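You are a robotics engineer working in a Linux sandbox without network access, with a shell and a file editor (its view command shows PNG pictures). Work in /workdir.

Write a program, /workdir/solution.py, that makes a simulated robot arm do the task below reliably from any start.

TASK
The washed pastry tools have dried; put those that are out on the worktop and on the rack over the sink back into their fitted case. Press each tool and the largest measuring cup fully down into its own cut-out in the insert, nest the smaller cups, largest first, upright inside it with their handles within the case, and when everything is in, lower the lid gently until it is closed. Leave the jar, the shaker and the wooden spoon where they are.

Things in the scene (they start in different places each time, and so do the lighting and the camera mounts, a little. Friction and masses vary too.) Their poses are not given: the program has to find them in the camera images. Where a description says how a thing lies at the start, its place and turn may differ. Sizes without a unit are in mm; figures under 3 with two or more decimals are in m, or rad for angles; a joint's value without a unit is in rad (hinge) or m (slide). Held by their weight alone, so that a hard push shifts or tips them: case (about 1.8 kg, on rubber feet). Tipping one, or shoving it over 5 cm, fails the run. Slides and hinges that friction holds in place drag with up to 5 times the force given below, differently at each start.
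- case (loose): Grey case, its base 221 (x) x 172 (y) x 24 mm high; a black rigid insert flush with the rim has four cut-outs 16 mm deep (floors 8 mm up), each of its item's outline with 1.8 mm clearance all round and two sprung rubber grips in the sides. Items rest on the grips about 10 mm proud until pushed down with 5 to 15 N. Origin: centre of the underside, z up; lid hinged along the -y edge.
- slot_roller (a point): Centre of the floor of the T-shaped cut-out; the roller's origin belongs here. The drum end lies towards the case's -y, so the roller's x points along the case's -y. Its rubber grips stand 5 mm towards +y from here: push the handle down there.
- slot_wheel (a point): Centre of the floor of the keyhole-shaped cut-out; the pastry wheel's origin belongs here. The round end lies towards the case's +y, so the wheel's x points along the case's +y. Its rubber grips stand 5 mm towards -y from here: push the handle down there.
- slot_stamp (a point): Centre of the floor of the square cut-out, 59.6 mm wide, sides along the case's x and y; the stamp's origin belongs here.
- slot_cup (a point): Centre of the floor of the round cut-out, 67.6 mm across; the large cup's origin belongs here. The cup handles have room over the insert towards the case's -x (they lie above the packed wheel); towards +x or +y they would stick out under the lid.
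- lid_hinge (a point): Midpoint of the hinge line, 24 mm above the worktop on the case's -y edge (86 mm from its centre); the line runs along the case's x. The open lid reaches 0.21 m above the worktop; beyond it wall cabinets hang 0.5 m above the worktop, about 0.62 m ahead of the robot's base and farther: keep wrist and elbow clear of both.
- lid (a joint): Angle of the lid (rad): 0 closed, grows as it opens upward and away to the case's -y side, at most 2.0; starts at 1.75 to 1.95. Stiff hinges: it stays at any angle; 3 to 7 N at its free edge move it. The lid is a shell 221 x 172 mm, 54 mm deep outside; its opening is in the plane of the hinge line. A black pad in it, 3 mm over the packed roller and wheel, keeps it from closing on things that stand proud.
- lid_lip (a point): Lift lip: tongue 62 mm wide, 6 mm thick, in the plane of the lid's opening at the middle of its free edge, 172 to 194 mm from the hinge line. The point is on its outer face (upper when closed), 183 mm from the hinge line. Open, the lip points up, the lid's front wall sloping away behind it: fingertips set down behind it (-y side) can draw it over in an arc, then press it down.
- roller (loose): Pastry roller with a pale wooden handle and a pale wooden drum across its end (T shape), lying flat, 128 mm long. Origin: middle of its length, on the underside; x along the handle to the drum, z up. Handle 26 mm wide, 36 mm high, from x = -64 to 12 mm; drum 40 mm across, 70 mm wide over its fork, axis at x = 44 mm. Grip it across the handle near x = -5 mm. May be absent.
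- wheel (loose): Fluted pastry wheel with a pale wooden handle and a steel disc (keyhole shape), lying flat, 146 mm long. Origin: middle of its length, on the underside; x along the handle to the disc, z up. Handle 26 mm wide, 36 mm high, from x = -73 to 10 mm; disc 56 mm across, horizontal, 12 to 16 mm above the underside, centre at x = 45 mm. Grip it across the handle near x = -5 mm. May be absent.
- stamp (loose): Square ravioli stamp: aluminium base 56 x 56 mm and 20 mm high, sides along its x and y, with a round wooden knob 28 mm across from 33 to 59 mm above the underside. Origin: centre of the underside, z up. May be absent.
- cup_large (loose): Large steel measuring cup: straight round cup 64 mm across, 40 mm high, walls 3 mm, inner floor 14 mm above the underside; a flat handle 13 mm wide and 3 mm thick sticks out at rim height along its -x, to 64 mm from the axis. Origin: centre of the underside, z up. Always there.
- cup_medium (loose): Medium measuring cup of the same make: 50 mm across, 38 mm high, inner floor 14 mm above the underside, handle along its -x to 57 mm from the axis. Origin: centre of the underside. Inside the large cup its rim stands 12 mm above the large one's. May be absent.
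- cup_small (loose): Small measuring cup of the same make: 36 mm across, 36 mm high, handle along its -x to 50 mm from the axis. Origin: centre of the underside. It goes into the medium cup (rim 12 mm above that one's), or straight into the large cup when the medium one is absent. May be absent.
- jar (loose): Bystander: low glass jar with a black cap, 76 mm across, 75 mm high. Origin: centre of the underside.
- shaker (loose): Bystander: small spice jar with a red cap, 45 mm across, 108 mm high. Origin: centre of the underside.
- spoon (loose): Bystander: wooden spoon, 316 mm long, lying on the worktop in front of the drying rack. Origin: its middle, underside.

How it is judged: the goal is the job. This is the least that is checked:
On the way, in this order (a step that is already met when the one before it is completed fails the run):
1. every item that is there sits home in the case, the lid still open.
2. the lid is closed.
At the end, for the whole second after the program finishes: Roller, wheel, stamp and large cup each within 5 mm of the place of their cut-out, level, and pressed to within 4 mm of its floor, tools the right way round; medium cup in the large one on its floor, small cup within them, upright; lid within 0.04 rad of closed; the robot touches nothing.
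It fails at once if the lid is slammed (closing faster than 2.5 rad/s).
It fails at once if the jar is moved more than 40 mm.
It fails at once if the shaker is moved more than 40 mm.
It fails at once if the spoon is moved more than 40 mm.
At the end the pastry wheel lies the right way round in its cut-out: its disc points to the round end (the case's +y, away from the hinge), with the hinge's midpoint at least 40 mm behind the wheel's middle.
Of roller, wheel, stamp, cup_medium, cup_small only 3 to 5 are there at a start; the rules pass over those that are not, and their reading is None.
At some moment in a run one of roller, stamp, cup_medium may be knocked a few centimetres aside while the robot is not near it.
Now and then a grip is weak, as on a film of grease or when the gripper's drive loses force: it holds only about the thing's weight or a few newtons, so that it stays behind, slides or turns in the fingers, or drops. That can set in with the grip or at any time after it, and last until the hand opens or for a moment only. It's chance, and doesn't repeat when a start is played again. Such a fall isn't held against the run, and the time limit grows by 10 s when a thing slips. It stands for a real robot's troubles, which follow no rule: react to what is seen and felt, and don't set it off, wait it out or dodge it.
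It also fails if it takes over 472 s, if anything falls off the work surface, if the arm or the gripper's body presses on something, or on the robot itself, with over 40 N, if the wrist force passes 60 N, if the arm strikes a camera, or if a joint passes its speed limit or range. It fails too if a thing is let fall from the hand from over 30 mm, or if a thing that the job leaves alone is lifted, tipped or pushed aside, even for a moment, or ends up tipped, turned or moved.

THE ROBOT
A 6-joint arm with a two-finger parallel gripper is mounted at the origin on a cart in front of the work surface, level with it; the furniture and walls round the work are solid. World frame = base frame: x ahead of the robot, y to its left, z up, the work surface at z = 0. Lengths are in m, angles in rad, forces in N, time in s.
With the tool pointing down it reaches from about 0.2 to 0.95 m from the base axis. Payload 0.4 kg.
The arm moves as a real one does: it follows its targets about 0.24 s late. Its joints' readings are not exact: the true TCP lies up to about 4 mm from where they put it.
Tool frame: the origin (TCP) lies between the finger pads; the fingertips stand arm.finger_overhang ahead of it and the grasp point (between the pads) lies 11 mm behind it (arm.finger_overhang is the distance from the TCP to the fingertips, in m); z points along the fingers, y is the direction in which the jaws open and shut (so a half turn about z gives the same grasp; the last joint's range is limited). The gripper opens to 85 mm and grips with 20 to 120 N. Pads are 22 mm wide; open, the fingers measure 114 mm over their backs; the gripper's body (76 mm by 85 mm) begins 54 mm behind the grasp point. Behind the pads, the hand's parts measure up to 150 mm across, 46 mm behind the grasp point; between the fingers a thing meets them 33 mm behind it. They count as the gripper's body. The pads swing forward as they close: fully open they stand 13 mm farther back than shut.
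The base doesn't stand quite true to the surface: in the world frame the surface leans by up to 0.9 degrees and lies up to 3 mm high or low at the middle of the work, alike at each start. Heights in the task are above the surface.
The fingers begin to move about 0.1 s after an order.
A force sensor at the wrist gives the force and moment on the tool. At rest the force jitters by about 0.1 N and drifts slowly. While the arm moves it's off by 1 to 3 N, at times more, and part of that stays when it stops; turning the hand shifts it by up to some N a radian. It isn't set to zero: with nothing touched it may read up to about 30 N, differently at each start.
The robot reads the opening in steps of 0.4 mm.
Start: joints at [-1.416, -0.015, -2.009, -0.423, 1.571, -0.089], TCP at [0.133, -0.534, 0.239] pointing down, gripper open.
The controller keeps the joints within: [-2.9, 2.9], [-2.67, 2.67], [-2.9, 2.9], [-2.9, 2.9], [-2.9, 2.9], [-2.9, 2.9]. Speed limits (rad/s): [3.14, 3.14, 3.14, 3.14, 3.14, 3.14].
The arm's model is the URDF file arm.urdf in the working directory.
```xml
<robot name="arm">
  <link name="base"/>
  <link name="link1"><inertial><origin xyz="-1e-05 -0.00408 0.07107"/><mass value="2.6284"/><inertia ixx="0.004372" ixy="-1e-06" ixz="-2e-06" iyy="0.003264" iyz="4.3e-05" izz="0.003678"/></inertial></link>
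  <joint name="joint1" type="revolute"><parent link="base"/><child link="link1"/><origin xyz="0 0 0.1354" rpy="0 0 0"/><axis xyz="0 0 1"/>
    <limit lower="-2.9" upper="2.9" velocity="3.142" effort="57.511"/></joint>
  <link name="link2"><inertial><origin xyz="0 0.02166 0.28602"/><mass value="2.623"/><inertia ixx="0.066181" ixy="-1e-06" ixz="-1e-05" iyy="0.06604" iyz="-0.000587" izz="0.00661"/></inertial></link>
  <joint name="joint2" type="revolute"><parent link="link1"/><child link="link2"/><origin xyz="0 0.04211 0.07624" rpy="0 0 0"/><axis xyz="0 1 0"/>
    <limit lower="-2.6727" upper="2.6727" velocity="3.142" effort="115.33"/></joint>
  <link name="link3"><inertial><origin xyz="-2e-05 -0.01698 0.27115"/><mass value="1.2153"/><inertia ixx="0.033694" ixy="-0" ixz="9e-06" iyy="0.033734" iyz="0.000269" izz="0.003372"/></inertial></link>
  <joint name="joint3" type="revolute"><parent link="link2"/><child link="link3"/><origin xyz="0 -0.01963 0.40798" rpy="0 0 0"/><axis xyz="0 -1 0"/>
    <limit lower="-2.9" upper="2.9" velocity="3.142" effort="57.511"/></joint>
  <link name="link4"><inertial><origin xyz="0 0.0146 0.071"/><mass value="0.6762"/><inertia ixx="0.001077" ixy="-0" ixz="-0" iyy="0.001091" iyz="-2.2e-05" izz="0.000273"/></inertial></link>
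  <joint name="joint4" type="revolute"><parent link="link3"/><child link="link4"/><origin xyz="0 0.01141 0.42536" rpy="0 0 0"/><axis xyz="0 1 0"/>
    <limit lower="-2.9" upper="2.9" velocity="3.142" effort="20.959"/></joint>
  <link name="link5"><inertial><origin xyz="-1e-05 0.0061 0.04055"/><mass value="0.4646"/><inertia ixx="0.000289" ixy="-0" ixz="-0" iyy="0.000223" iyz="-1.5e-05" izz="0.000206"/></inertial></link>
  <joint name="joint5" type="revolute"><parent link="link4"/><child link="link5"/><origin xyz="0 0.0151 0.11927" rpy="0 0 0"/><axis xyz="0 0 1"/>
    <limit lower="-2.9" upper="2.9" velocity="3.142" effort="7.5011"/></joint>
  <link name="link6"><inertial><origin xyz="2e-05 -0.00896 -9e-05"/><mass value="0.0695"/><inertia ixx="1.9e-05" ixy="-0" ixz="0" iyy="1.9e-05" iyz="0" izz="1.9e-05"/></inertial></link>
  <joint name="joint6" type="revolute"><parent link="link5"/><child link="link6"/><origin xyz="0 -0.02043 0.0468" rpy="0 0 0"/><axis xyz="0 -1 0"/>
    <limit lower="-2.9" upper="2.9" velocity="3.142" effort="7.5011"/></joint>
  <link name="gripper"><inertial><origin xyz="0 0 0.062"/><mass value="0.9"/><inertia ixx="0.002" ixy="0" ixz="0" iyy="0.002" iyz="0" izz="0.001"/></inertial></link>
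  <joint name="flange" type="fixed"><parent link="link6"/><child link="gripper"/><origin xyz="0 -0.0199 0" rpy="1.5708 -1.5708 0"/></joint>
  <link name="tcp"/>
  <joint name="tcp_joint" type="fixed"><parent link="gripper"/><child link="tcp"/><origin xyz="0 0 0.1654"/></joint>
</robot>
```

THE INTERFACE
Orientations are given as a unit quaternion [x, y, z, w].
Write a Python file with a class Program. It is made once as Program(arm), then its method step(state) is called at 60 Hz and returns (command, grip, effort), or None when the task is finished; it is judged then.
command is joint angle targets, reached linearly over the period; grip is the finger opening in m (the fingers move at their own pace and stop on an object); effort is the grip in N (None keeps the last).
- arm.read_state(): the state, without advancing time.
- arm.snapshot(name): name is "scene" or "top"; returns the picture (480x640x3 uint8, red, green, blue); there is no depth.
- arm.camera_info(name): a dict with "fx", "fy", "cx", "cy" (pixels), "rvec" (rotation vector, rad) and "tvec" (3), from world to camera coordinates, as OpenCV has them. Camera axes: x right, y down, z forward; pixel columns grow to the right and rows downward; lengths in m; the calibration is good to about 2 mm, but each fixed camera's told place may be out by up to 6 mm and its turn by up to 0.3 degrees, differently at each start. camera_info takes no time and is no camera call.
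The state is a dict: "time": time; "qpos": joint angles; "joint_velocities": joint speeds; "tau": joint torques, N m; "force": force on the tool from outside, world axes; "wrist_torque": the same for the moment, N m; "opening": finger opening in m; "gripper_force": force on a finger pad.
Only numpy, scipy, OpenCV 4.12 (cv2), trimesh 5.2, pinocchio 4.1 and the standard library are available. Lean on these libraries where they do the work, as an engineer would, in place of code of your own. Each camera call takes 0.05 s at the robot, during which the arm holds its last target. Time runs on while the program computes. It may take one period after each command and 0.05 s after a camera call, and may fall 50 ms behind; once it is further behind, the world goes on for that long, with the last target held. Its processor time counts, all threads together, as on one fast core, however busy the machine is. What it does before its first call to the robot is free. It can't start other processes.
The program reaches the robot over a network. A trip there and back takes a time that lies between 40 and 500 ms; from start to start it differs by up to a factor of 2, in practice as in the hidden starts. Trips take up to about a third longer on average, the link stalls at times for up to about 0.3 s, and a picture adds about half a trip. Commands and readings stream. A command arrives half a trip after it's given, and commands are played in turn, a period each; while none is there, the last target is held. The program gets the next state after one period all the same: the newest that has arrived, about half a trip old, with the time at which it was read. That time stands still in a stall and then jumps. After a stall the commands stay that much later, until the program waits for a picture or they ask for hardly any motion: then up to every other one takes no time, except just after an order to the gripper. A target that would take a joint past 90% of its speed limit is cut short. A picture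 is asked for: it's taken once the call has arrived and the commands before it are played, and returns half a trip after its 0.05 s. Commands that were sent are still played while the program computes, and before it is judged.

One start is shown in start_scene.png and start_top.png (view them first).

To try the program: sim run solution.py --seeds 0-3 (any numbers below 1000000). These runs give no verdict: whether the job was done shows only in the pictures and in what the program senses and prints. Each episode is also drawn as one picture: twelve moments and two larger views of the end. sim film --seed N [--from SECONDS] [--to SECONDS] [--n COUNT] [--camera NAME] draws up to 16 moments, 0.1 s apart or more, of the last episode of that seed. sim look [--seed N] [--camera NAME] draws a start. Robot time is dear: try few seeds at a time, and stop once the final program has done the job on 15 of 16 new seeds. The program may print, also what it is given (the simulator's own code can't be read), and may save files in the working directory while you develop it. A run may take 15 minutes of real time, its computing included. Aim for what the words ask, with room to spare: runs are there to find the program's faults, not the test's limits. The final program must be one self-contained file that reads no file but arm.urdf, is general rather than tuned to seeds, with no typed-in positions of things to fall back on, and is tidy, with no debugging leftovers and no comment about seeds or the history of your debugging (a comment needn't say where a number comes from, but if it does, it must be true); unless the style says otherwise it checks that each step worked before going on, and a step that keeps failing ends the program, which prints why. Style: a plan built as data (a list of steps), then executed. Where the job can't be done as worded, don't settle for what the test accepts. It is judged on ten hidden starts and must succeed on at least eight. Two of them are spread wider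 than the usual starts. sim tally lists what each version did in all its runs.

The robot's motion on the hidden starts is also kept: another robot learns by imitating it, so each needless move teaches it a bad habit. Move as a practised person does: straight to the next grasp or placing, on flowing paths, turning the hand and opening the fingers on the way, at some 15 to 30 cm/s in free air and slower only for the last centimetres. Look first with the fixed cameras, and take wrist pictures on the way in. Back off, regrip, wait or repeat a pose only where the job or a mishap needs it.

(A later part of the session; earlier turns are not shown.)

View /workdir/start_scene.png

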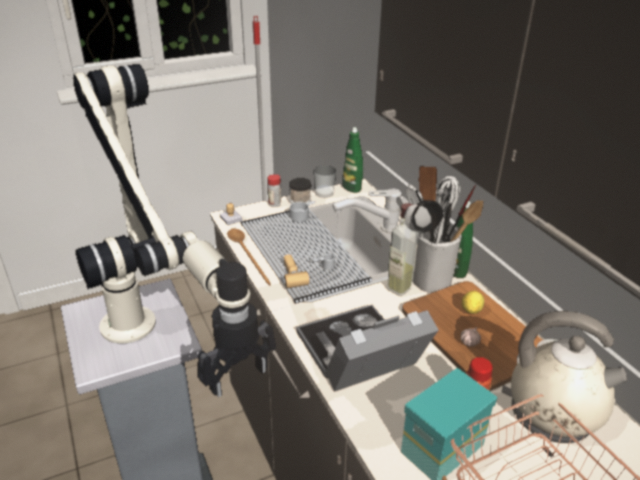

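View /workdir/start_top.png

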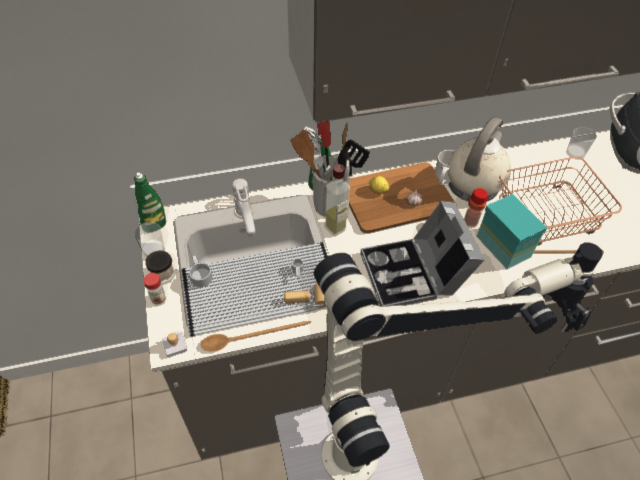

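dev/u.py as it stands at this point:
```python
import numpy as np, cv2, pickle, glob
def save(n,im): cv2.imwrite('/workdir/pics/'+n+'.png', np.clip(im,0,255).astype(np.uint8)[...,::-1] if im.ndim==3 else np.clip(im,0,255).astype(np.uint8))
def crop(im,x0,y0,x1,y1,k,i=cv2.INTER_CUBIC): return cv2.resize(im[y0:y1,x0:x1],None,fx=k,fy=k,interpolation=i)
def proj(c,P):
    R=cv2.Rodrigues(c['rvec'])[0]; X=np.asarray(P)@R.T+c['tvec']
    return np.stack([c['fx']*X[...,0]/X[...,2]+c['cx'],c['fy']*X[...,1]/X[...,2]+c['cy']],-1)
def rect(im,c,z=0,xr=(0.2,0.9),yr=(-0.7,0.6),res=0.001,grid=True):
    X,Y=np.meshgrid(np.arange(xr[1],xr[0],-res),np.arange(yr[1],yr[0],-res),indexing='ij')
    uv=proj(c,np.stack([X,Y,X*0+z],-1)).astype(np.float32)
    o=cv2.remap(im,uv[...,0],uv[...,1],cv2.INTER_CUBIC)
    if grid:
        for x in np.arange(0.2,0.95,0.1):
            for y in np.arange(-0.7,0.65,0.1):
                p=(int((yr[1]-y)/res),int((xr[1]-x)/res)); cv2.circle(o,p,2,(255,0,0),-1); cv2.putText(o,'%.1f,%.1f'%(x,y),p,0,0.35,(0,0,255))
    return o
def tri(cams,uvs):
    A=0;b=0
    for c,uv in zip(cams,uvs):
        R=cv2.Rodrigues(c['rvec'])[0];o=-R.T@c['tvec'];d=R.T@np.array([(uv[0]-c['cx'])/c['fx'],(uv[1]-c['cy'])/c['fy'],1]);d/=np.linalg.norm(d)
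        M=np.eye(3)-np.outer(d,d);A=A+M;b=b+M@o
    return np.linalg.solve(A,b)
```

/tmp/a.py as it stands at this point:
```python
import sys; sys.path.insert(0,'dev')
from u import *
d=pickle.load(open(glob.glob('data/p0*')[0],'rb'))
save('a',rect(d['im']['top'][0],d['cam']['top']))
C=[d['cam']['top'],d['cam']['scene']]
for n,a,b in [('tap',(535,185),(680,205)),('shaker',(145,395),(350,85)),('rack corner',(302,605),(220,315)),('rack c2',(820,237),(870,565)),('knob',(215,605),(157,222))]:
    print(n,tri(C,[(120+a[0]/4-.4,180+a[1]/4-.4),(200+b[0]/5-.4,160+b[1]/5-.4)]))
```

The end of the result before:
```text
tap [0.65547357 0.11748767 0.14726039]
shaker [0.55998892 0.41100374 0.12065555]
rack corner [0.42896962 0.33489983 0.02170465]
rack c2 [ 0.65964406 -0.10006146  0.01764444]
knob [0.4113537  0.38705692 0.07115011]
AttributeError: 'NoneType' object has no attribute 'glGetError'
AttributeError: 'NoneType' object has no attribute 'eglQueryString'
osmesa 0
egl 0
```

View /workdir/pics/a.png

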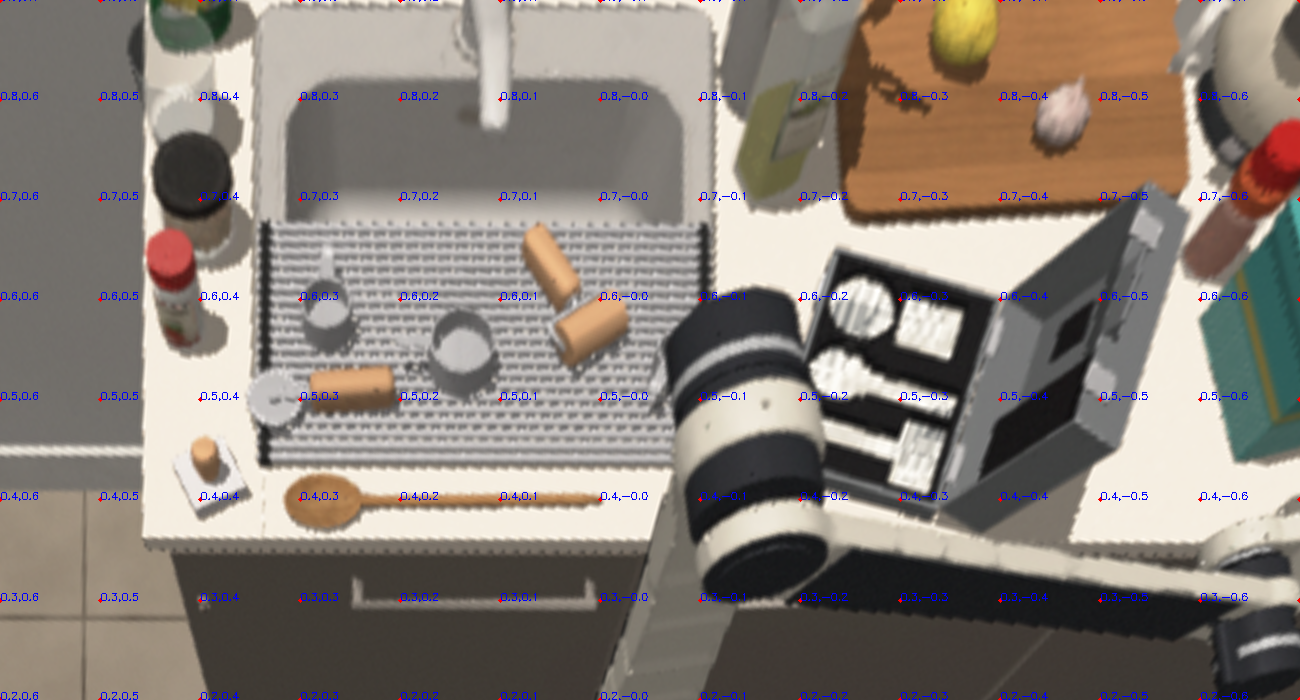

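```bash
cd /workdir; cat > dev/base.py <<'E'
import numpy as np, pickle, time, cv2, pinocchio as pin
M=pin.buildModelFromUrdf('arm.urdf'); D=M.createData(); F=M.getFrameId('tcp')
def fk(q):
    pin.framesForwardKinematics(M,D,np.asarray(q,float)); return D.oMf[F].copy()
def down(yaw): return pin.rpy.rpyToMatrix(np.pi,0,yaw)
def ik(p,R,q):
    q=np.array(q,float)
    for i in range(50):
        T=fk(q); e=np.r_[p-T.translation,pin.log3(R@T.rotation.T)]
        if e@e<1e-12: break
        J=pin.computeFrameJacobian(M,D,q,F,pin.LOCAL_WORLD_ALIGNED)
        dq=np.linalg.solve(J,e); q+=dq*min(1,0.3/abs(dq).max())
    return q
class Base:
    def __init__(s,arm):
        s.arm=arm; s.g=None; s.grip=0.085; s.eff=40; s.shots=[]; s.log=[]
        s.cam={n:arm.camera_info(n) for n in('top','scene')}
    def step(s,st):
        s.st=st
        if s.g is None:
            s.q=st['qpos'].copy(); T=fk(s.q); s.p=T.translation.copy(); s.yaw=np.arctan2(T.rotation[1,0],T.rotation[0,0]); s.g=s.run()
        try: next(s.g)
        except StopIteration:
            pickle.dump(dict(cam=s.cam,shots=s.shots,log=s.log),open('data/%s_%d.pkl'%(s.tag,int(time.time()*10)),'wb')); return None
        s.log.append(dict(st,cmd=s.q.copy(),grip=s.grip))
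        return s.q,s.grip,s.eff
    def move(s,p,yaw=None,v=0.3,T=None):
        p0,y0=s.p.copy(),s.yaw; p=np.array(p,float); yaw=y0 if yaw is None else yaw
        n=int(60*(T or max(np.linalg.norm(p-p0)/v,abs(yaw-y0)/1.2,0.5)))
        for i in range(1,n+1):
            u=i/n; u=u*u*(3-2*u); s.p=p0+(p-p0)*u; s.yaw=y0+(yaw-y0)*u; s.q=ik(s.p,down(s.yaw),s.q); yield
    def wait(s,t):
        for i in range(int(t*60)): yield
    def snap(s,w=0.4):
        yield from s.wait(w)
        im={n:s.arm.snapshot(n) for n in('top','scene')}
        s.shots.append(dict(im=im,st=s.arm.read_state(),p=s.p.copy(),yaw=s.yaw))
        yield
E
cat dev/base.py - > dev/probe1.py <<'E'
class Program(Base):
    tag='p1'
    def run(s):
        print(s.yaw)
        yield from s.move([0.17,-0.30,0.22],s.yaw+0.3); yield from s.snap()
        yield from s.move([0.33,-0.1,0.17],s.yaw+0.5); yield from s.snap()
        y=np.round(s.yaw/np.pi)*np.pi
        print(s.q,s.yaw)
        for p,yaw,g in [([0.52,-0.03,0.13],y,.085),([0.52,0.2,0.12],y,.085),([0.42,0.38,0.14],y+0.8,.05),([0.52,-0.1,0.12],y,.03),([0.55,-0.24,0.13],y,.064),([0.55,-0.24,0.07],y,.064),([0.45,-0.25,0.07],y-1.57,.026)]:
            s.grip=g
            yield from s.move(p,yaw); yield from s.snap(); print(s.q,s.st['qpos']-s.q,s.st['force'])
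E
sim run dev/probe1.py --seeds 0
cat > /tmp/a.py <<'E'
import sys; sys.path.insert(0,'dev')
from u import *
d=pickle.load(open(sorted(glob.glob('data/p1*'))[-1],'rb'))
t=[crop(s['im']['top'],110,130,510,400,1.5) for s in d['shots']]
save('a',np.vstack([np.hstack(t[i:i+3]) for i in (0,3,6)]))
t=[crop(s['im']['scene'],150,110,480,400,1.7) for s in d['shots']]
save('b',np.vstack([np.hstack(t[i:i+3]) for i in (0,3,6)]))
E
python3 /tmp/a.py
```

View /workdir/pics/a.png

View /workdir/pics/b.png

```text
seed 0: ran (21.91 s)
  peaks (forces smoothed over 0.04 s; joint_speed as a share of its limit): {'wrist_N': 2.4, 'joint_speed': 0.52}
  printed:
    -1.3286823183617709
    [-0.43679092 -0.53040276 -2.55856962 -0.45737019  1.57079267  0.09188773] -0.5286823183617708
    [-0.15182231  0.08448361 -2.21245611 -0.72614395  1.5707927  -0.15182599] [-7.41560743e-05 -6.67983991e-05 -5.82934058e-05  5.36639395e-06
      3.73028405e-05 -1.47786249e-04] [  5.3732299   13.17050699 -23.54408237]
    [ 0.27912856  0.18467888 -2.12655416 -0.7404357   1.5707928   0.27912488] [-1.46649629e-04 -1.49961210e-05 -1.59524619e-05 -1.09212344e-04
      2.07570199e-05  1.19203338e-04] [  5.42189809  12.88533238 -23.17420233]
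    [ 0.64883704  0.16753148 -2.08542767 -0.68216338  1.5707927  -0.15116664] [-1.48126484e-04  2.19581800e-05 -3.33128185e-05 -6.22331835e-05
      3.17776603e-05 -1.32111975e-04] [  5.59792899  11.8518293  -23.26141068]
    [-0.28263688  0.12457014 -2.19875766 -0.7525325   1.5707928  -0.28264055] [ 7.21325603e-05 -1.25897871e-05 -1.09342194e-05  6.59802454e-06
     -6.14925601e-05 -1.54774165e-05] [  5.26708513  13.21203021 -23.28724873]
    [-0.49318593  0.25706801 -2.00289486 -0.68916828  1.57079309 -0.4931896 ] [ 1.37883105e-04 -2.58615668e-05 -5.60727053e-05  7.24151470e-06
     -4.23382765e-05 -1.26792686e-06] [  5.59998543  13.07046577 -23.20613876]
    [-0.49318565  0.37009865 -2.03902703 -0.83833109  1.57079309 -0.49318932] [-6.12799625e-05 -3.54581245e-05  1.91613339e-05  6.23908926e-06
     -1.04541263e-05 -1.79588902e-05] [  5.51630993  13.02023829 -23.2067366 ]
    [-0.60240916  0.20825635 -2.26967593 -0.90713293  1.57079424  0.96758716] [-4.88112625e-06  2.25937692e-05  1.51689689e-06  2.87517152e-05
      5.26026494e-05  1.62474016e-04] [  7.48179774  14.18379001 -23.16783637]
seed 0 drawn, picture: /workdir/pics/film_2_0.png
1 run
```

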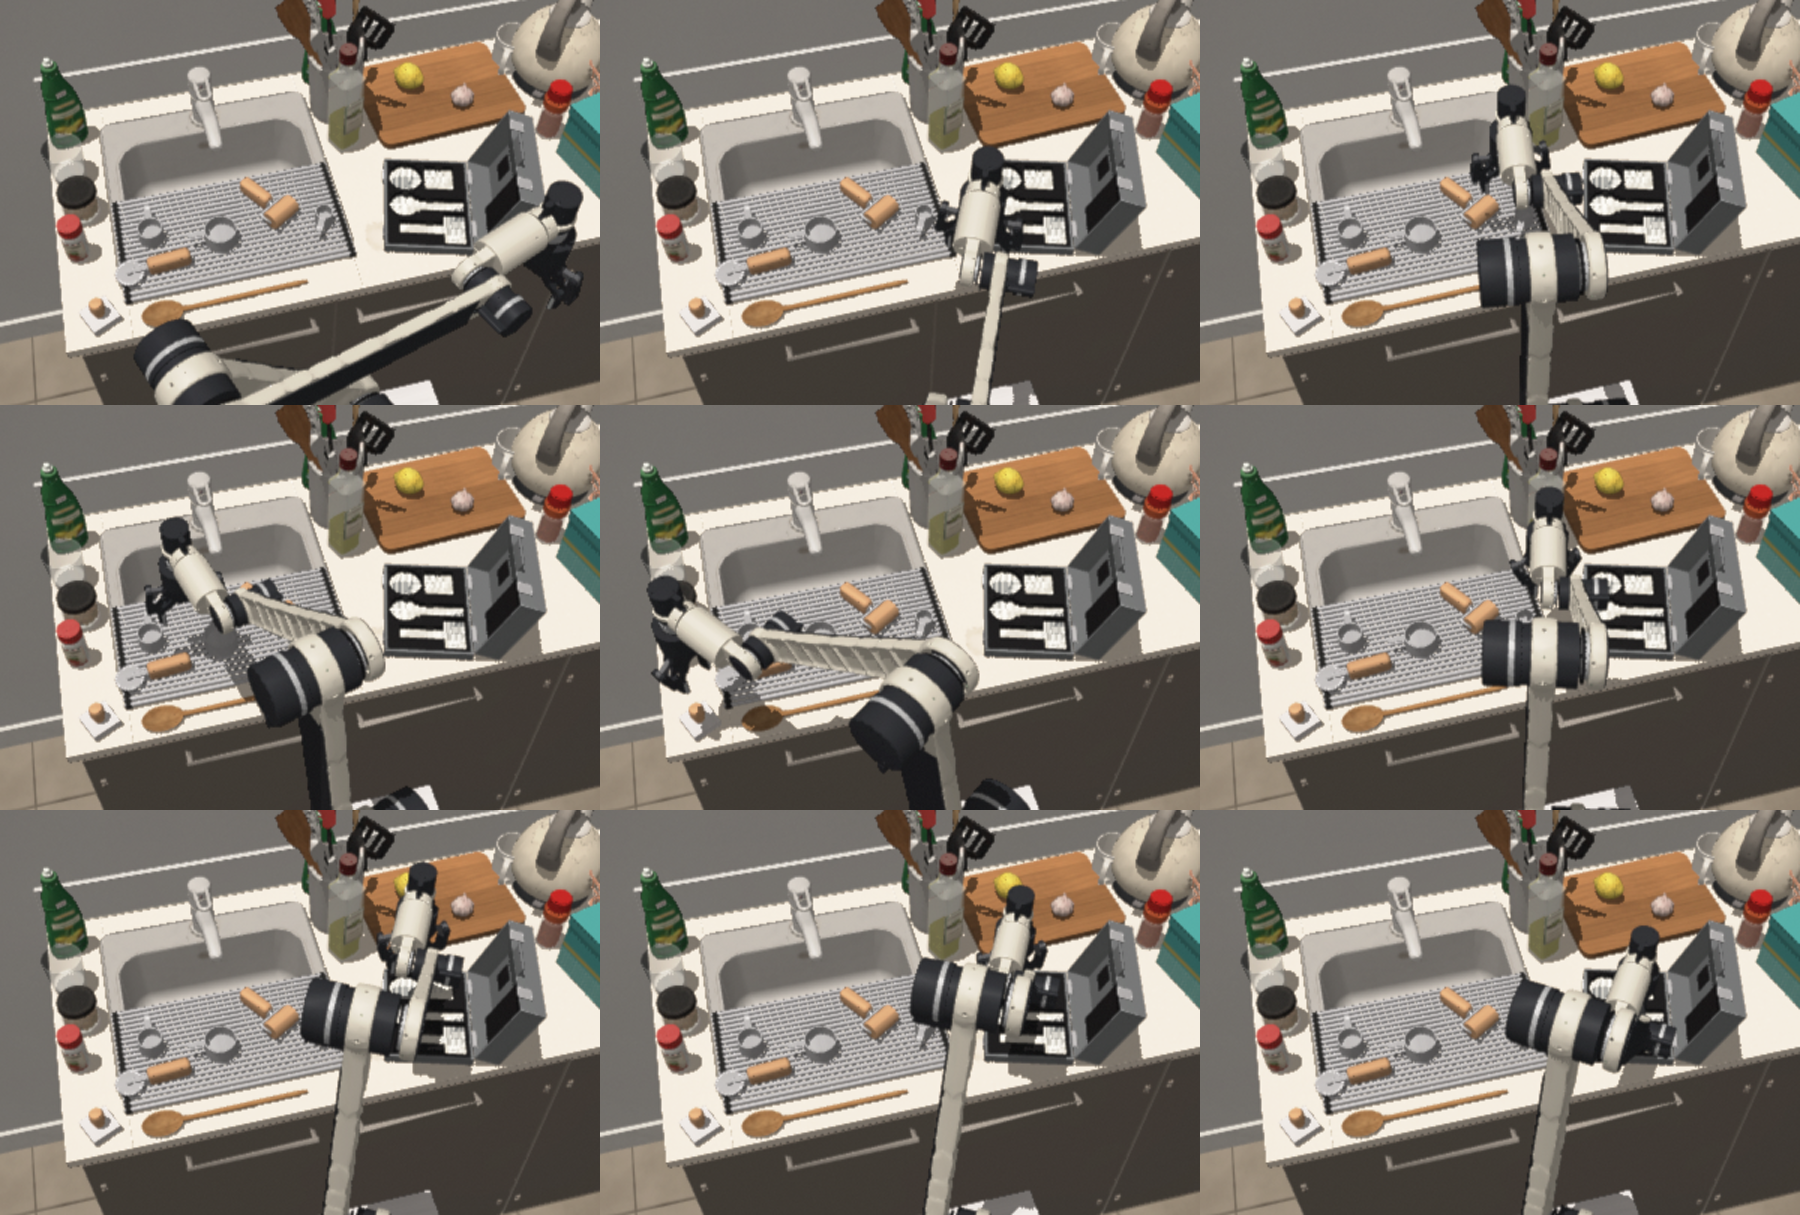

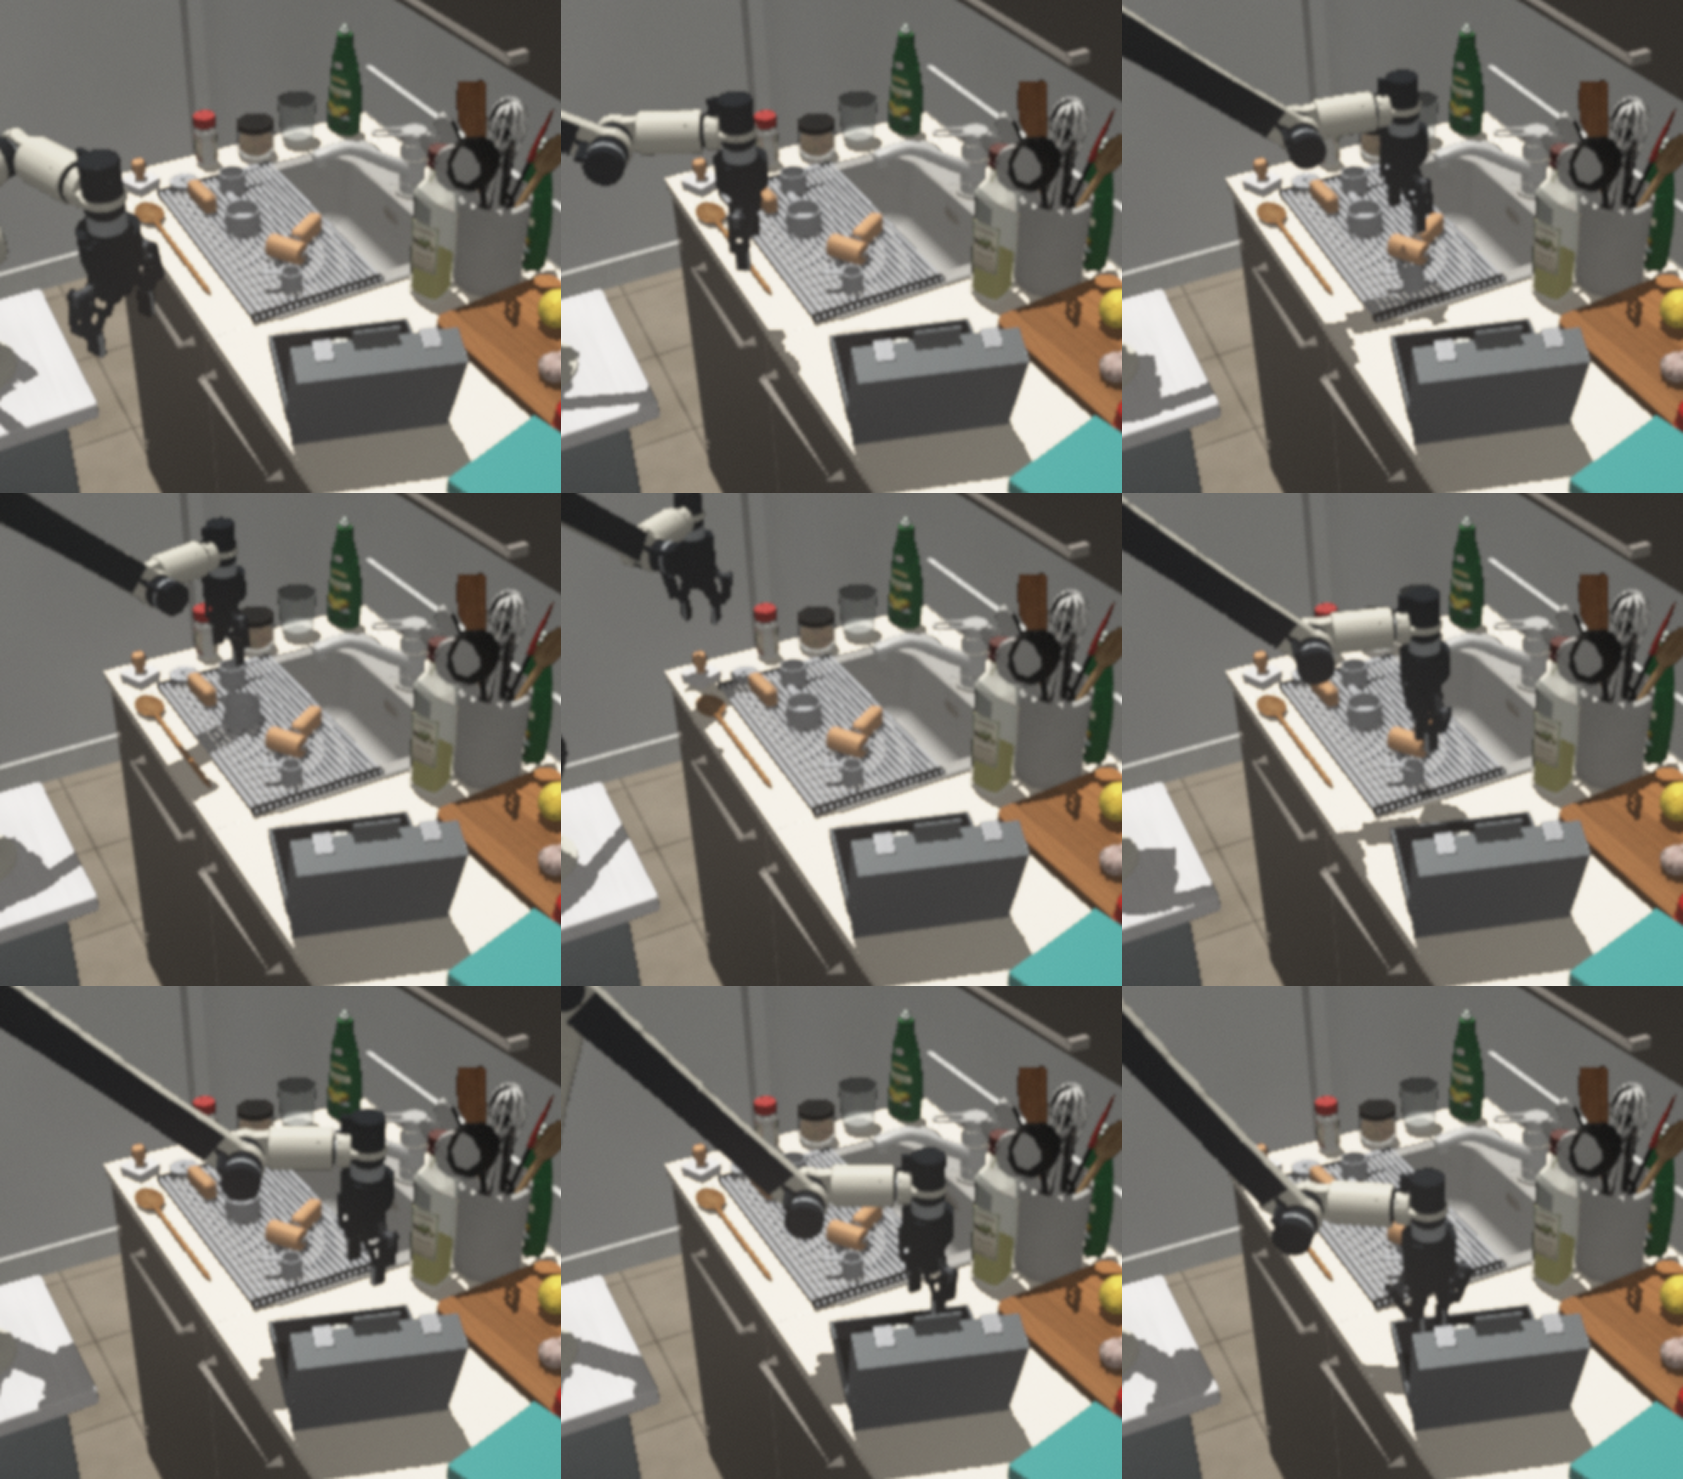

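```bash
cd /workdir; cat dev/base.py - > dev/probe2.py <<'E'
class Program(Base):
    tag='p2'
    def run(s):
        print(s.q)
        yield from s.move([0.155,-0.285,0.18],-1.0); yield from s.snap()
        yield from s.move([0.35,-0.05,0.17],-0.5,v=0.45)
        yield from s.move([0.5,0.25,0.11],-1.2,v=0.4); yield from s.snap()
        s.grip=0.03
        yield from s.move([0.5,-0.23,0.12],-1.57,v=0.4); yield from s.snap()
E
sim run dev/probe2.py --seeds 1-10 | grep -v -e peaks -e printed -e drawn
cat > /tmp/a.py <<'E'
import sys; sys.path.insert(0,'dev')
from u import *
D=[pickle.load(open(f,'rb')) for f in sorted(glob.glob('data/p2*'))]
t=[crop(d['shots'][0]['im']['top'],130,190,520,365,2.4) for d in D]
save('a',np.vstack([np.hstack(t[i:i+2]) for i in range(0,10,2)]))
t=[crop(d['shots'][0]['im']['scene'],180,170,440,390,1.9) for d in D]; t+=t[:2]
save('b',np.vstack([np.hstack(t[i:i+4]) for i in (0,4,8)]))
for d in D:
  for n,c in d['cam'].items():
    R=cv2.Rodrigues(c['rvec'])[0]; print(n,(-R.T@c['tvec']).round(3),[round(c[k],1) for k in('fx','cx','cy')],end=' ')
  print()
E
python3 /tmp/a.py
```

View /workdir/pics/a.png

View /workdir/pics/b.png

```text
seed 1: ran (9.22 s)
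    [-1.41790043 -0.01503924 -2.01220888 -0.41895703  1.56890864 -0.08919172]
seed 2: ran (9.02 s)
    [-1.41787778 -0.01503866 -2.01219805 -0.41894185  1.56889033 -0.08917822]
seed 3: ran (10.28 s)
    [-1.4178941  -0.01504169 -2.01221486 -0.41894376  1.56893129 -0.08920059]
seed 4: ran (9.65 s)
    [-1.41789646 -0.01503853 -2.01220281 -0.41893027  1.56891215 -0.08920174]
seed 5: ran (10.92 s)
    [-1.41789283 -0.01505637 -2.01220718 -0.41896943  1.56891534 -0.08922288]
seed 6: ran (9.06 s)
    [-1.41791877 -0.01505914 -2.01220779 -0.41895098  1.56888474 -0.08918113]
seed 7: ran (9.91 s)
    [-1.4179126  -0.01503796 -2.01221138 -0.41897589  1.56891228 -0.08921743]
seed 8: ran (9.84 s)
    [-1.41789937 -0.01504953 -2.01223779 -0.41893238  1.56892381 -0.08917586]
seed 9: ran (9.01 s)
    [-1.41787912 -0.01506297 -2.01218101 -0.41891182  1.56888558 -0.08918943]
seed 10: ran (9.32 s)
    [-1.41790065 -0.01502173 -2.01220741 -0.41893159  1.56891697 -0.08921454]
10 run
top [-0.426  0.208  1.412] [572.2, 313.5, 247.4] scene [-0.057 -1.292  1.045] [613.4, 320.7, 243.2] 
top [-0.424  0.2    1.436] [572.2, 313.5, 247.4] scene [-0.068 -1.299  1.055] [613.4, 320.7, 243.2] 
top [-0.44   0.201  1.441] [572.2, 313.5, 247.4] scene [-0.078 -1.311  1.051] [613.4, 320.7, 243.2] 
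top [-0.424  0.207  1.408] [572.2, 313.5, 247.4] scene [-0.062 -1.289  1.066] [613.4, 320.7, 243.2] 
top [-0.442  0.188  1.439] [572.2, 313.5, 247.4] scene [-0.055 -1.283  1.067] [613.4, 320.7, 243.2] 
top [-0.449  0.207  1.439] [572.2, 313.5, 247.4] scene [-0.066 -1.283  1.043] [613.4, 320.7, 243.2] 
top [-0.425  0.217  1.409] [572.2, 313.5, 247.4] scene [-0.087 -1.304  1.039] [613.4, 320.7, 243.2] 
top [-0.451  0.213  1.43 ] [572.2, 313.5, 247.4] scene [-0.088 -1.291  1.062] [613.4, 320.7, 243.2] 
top [-0.437  0.203  1.442] [572.2, 313.5, 247.4] scene [-0.086 -1.29   1.041] [613.4, 320.7, 243.2] 
top [-0.452  0.202  1.436] [572.2, 313.5, 247.4] scene [-0.077 -1.279  1.043] [613.4, 320.7, 243.2]
```

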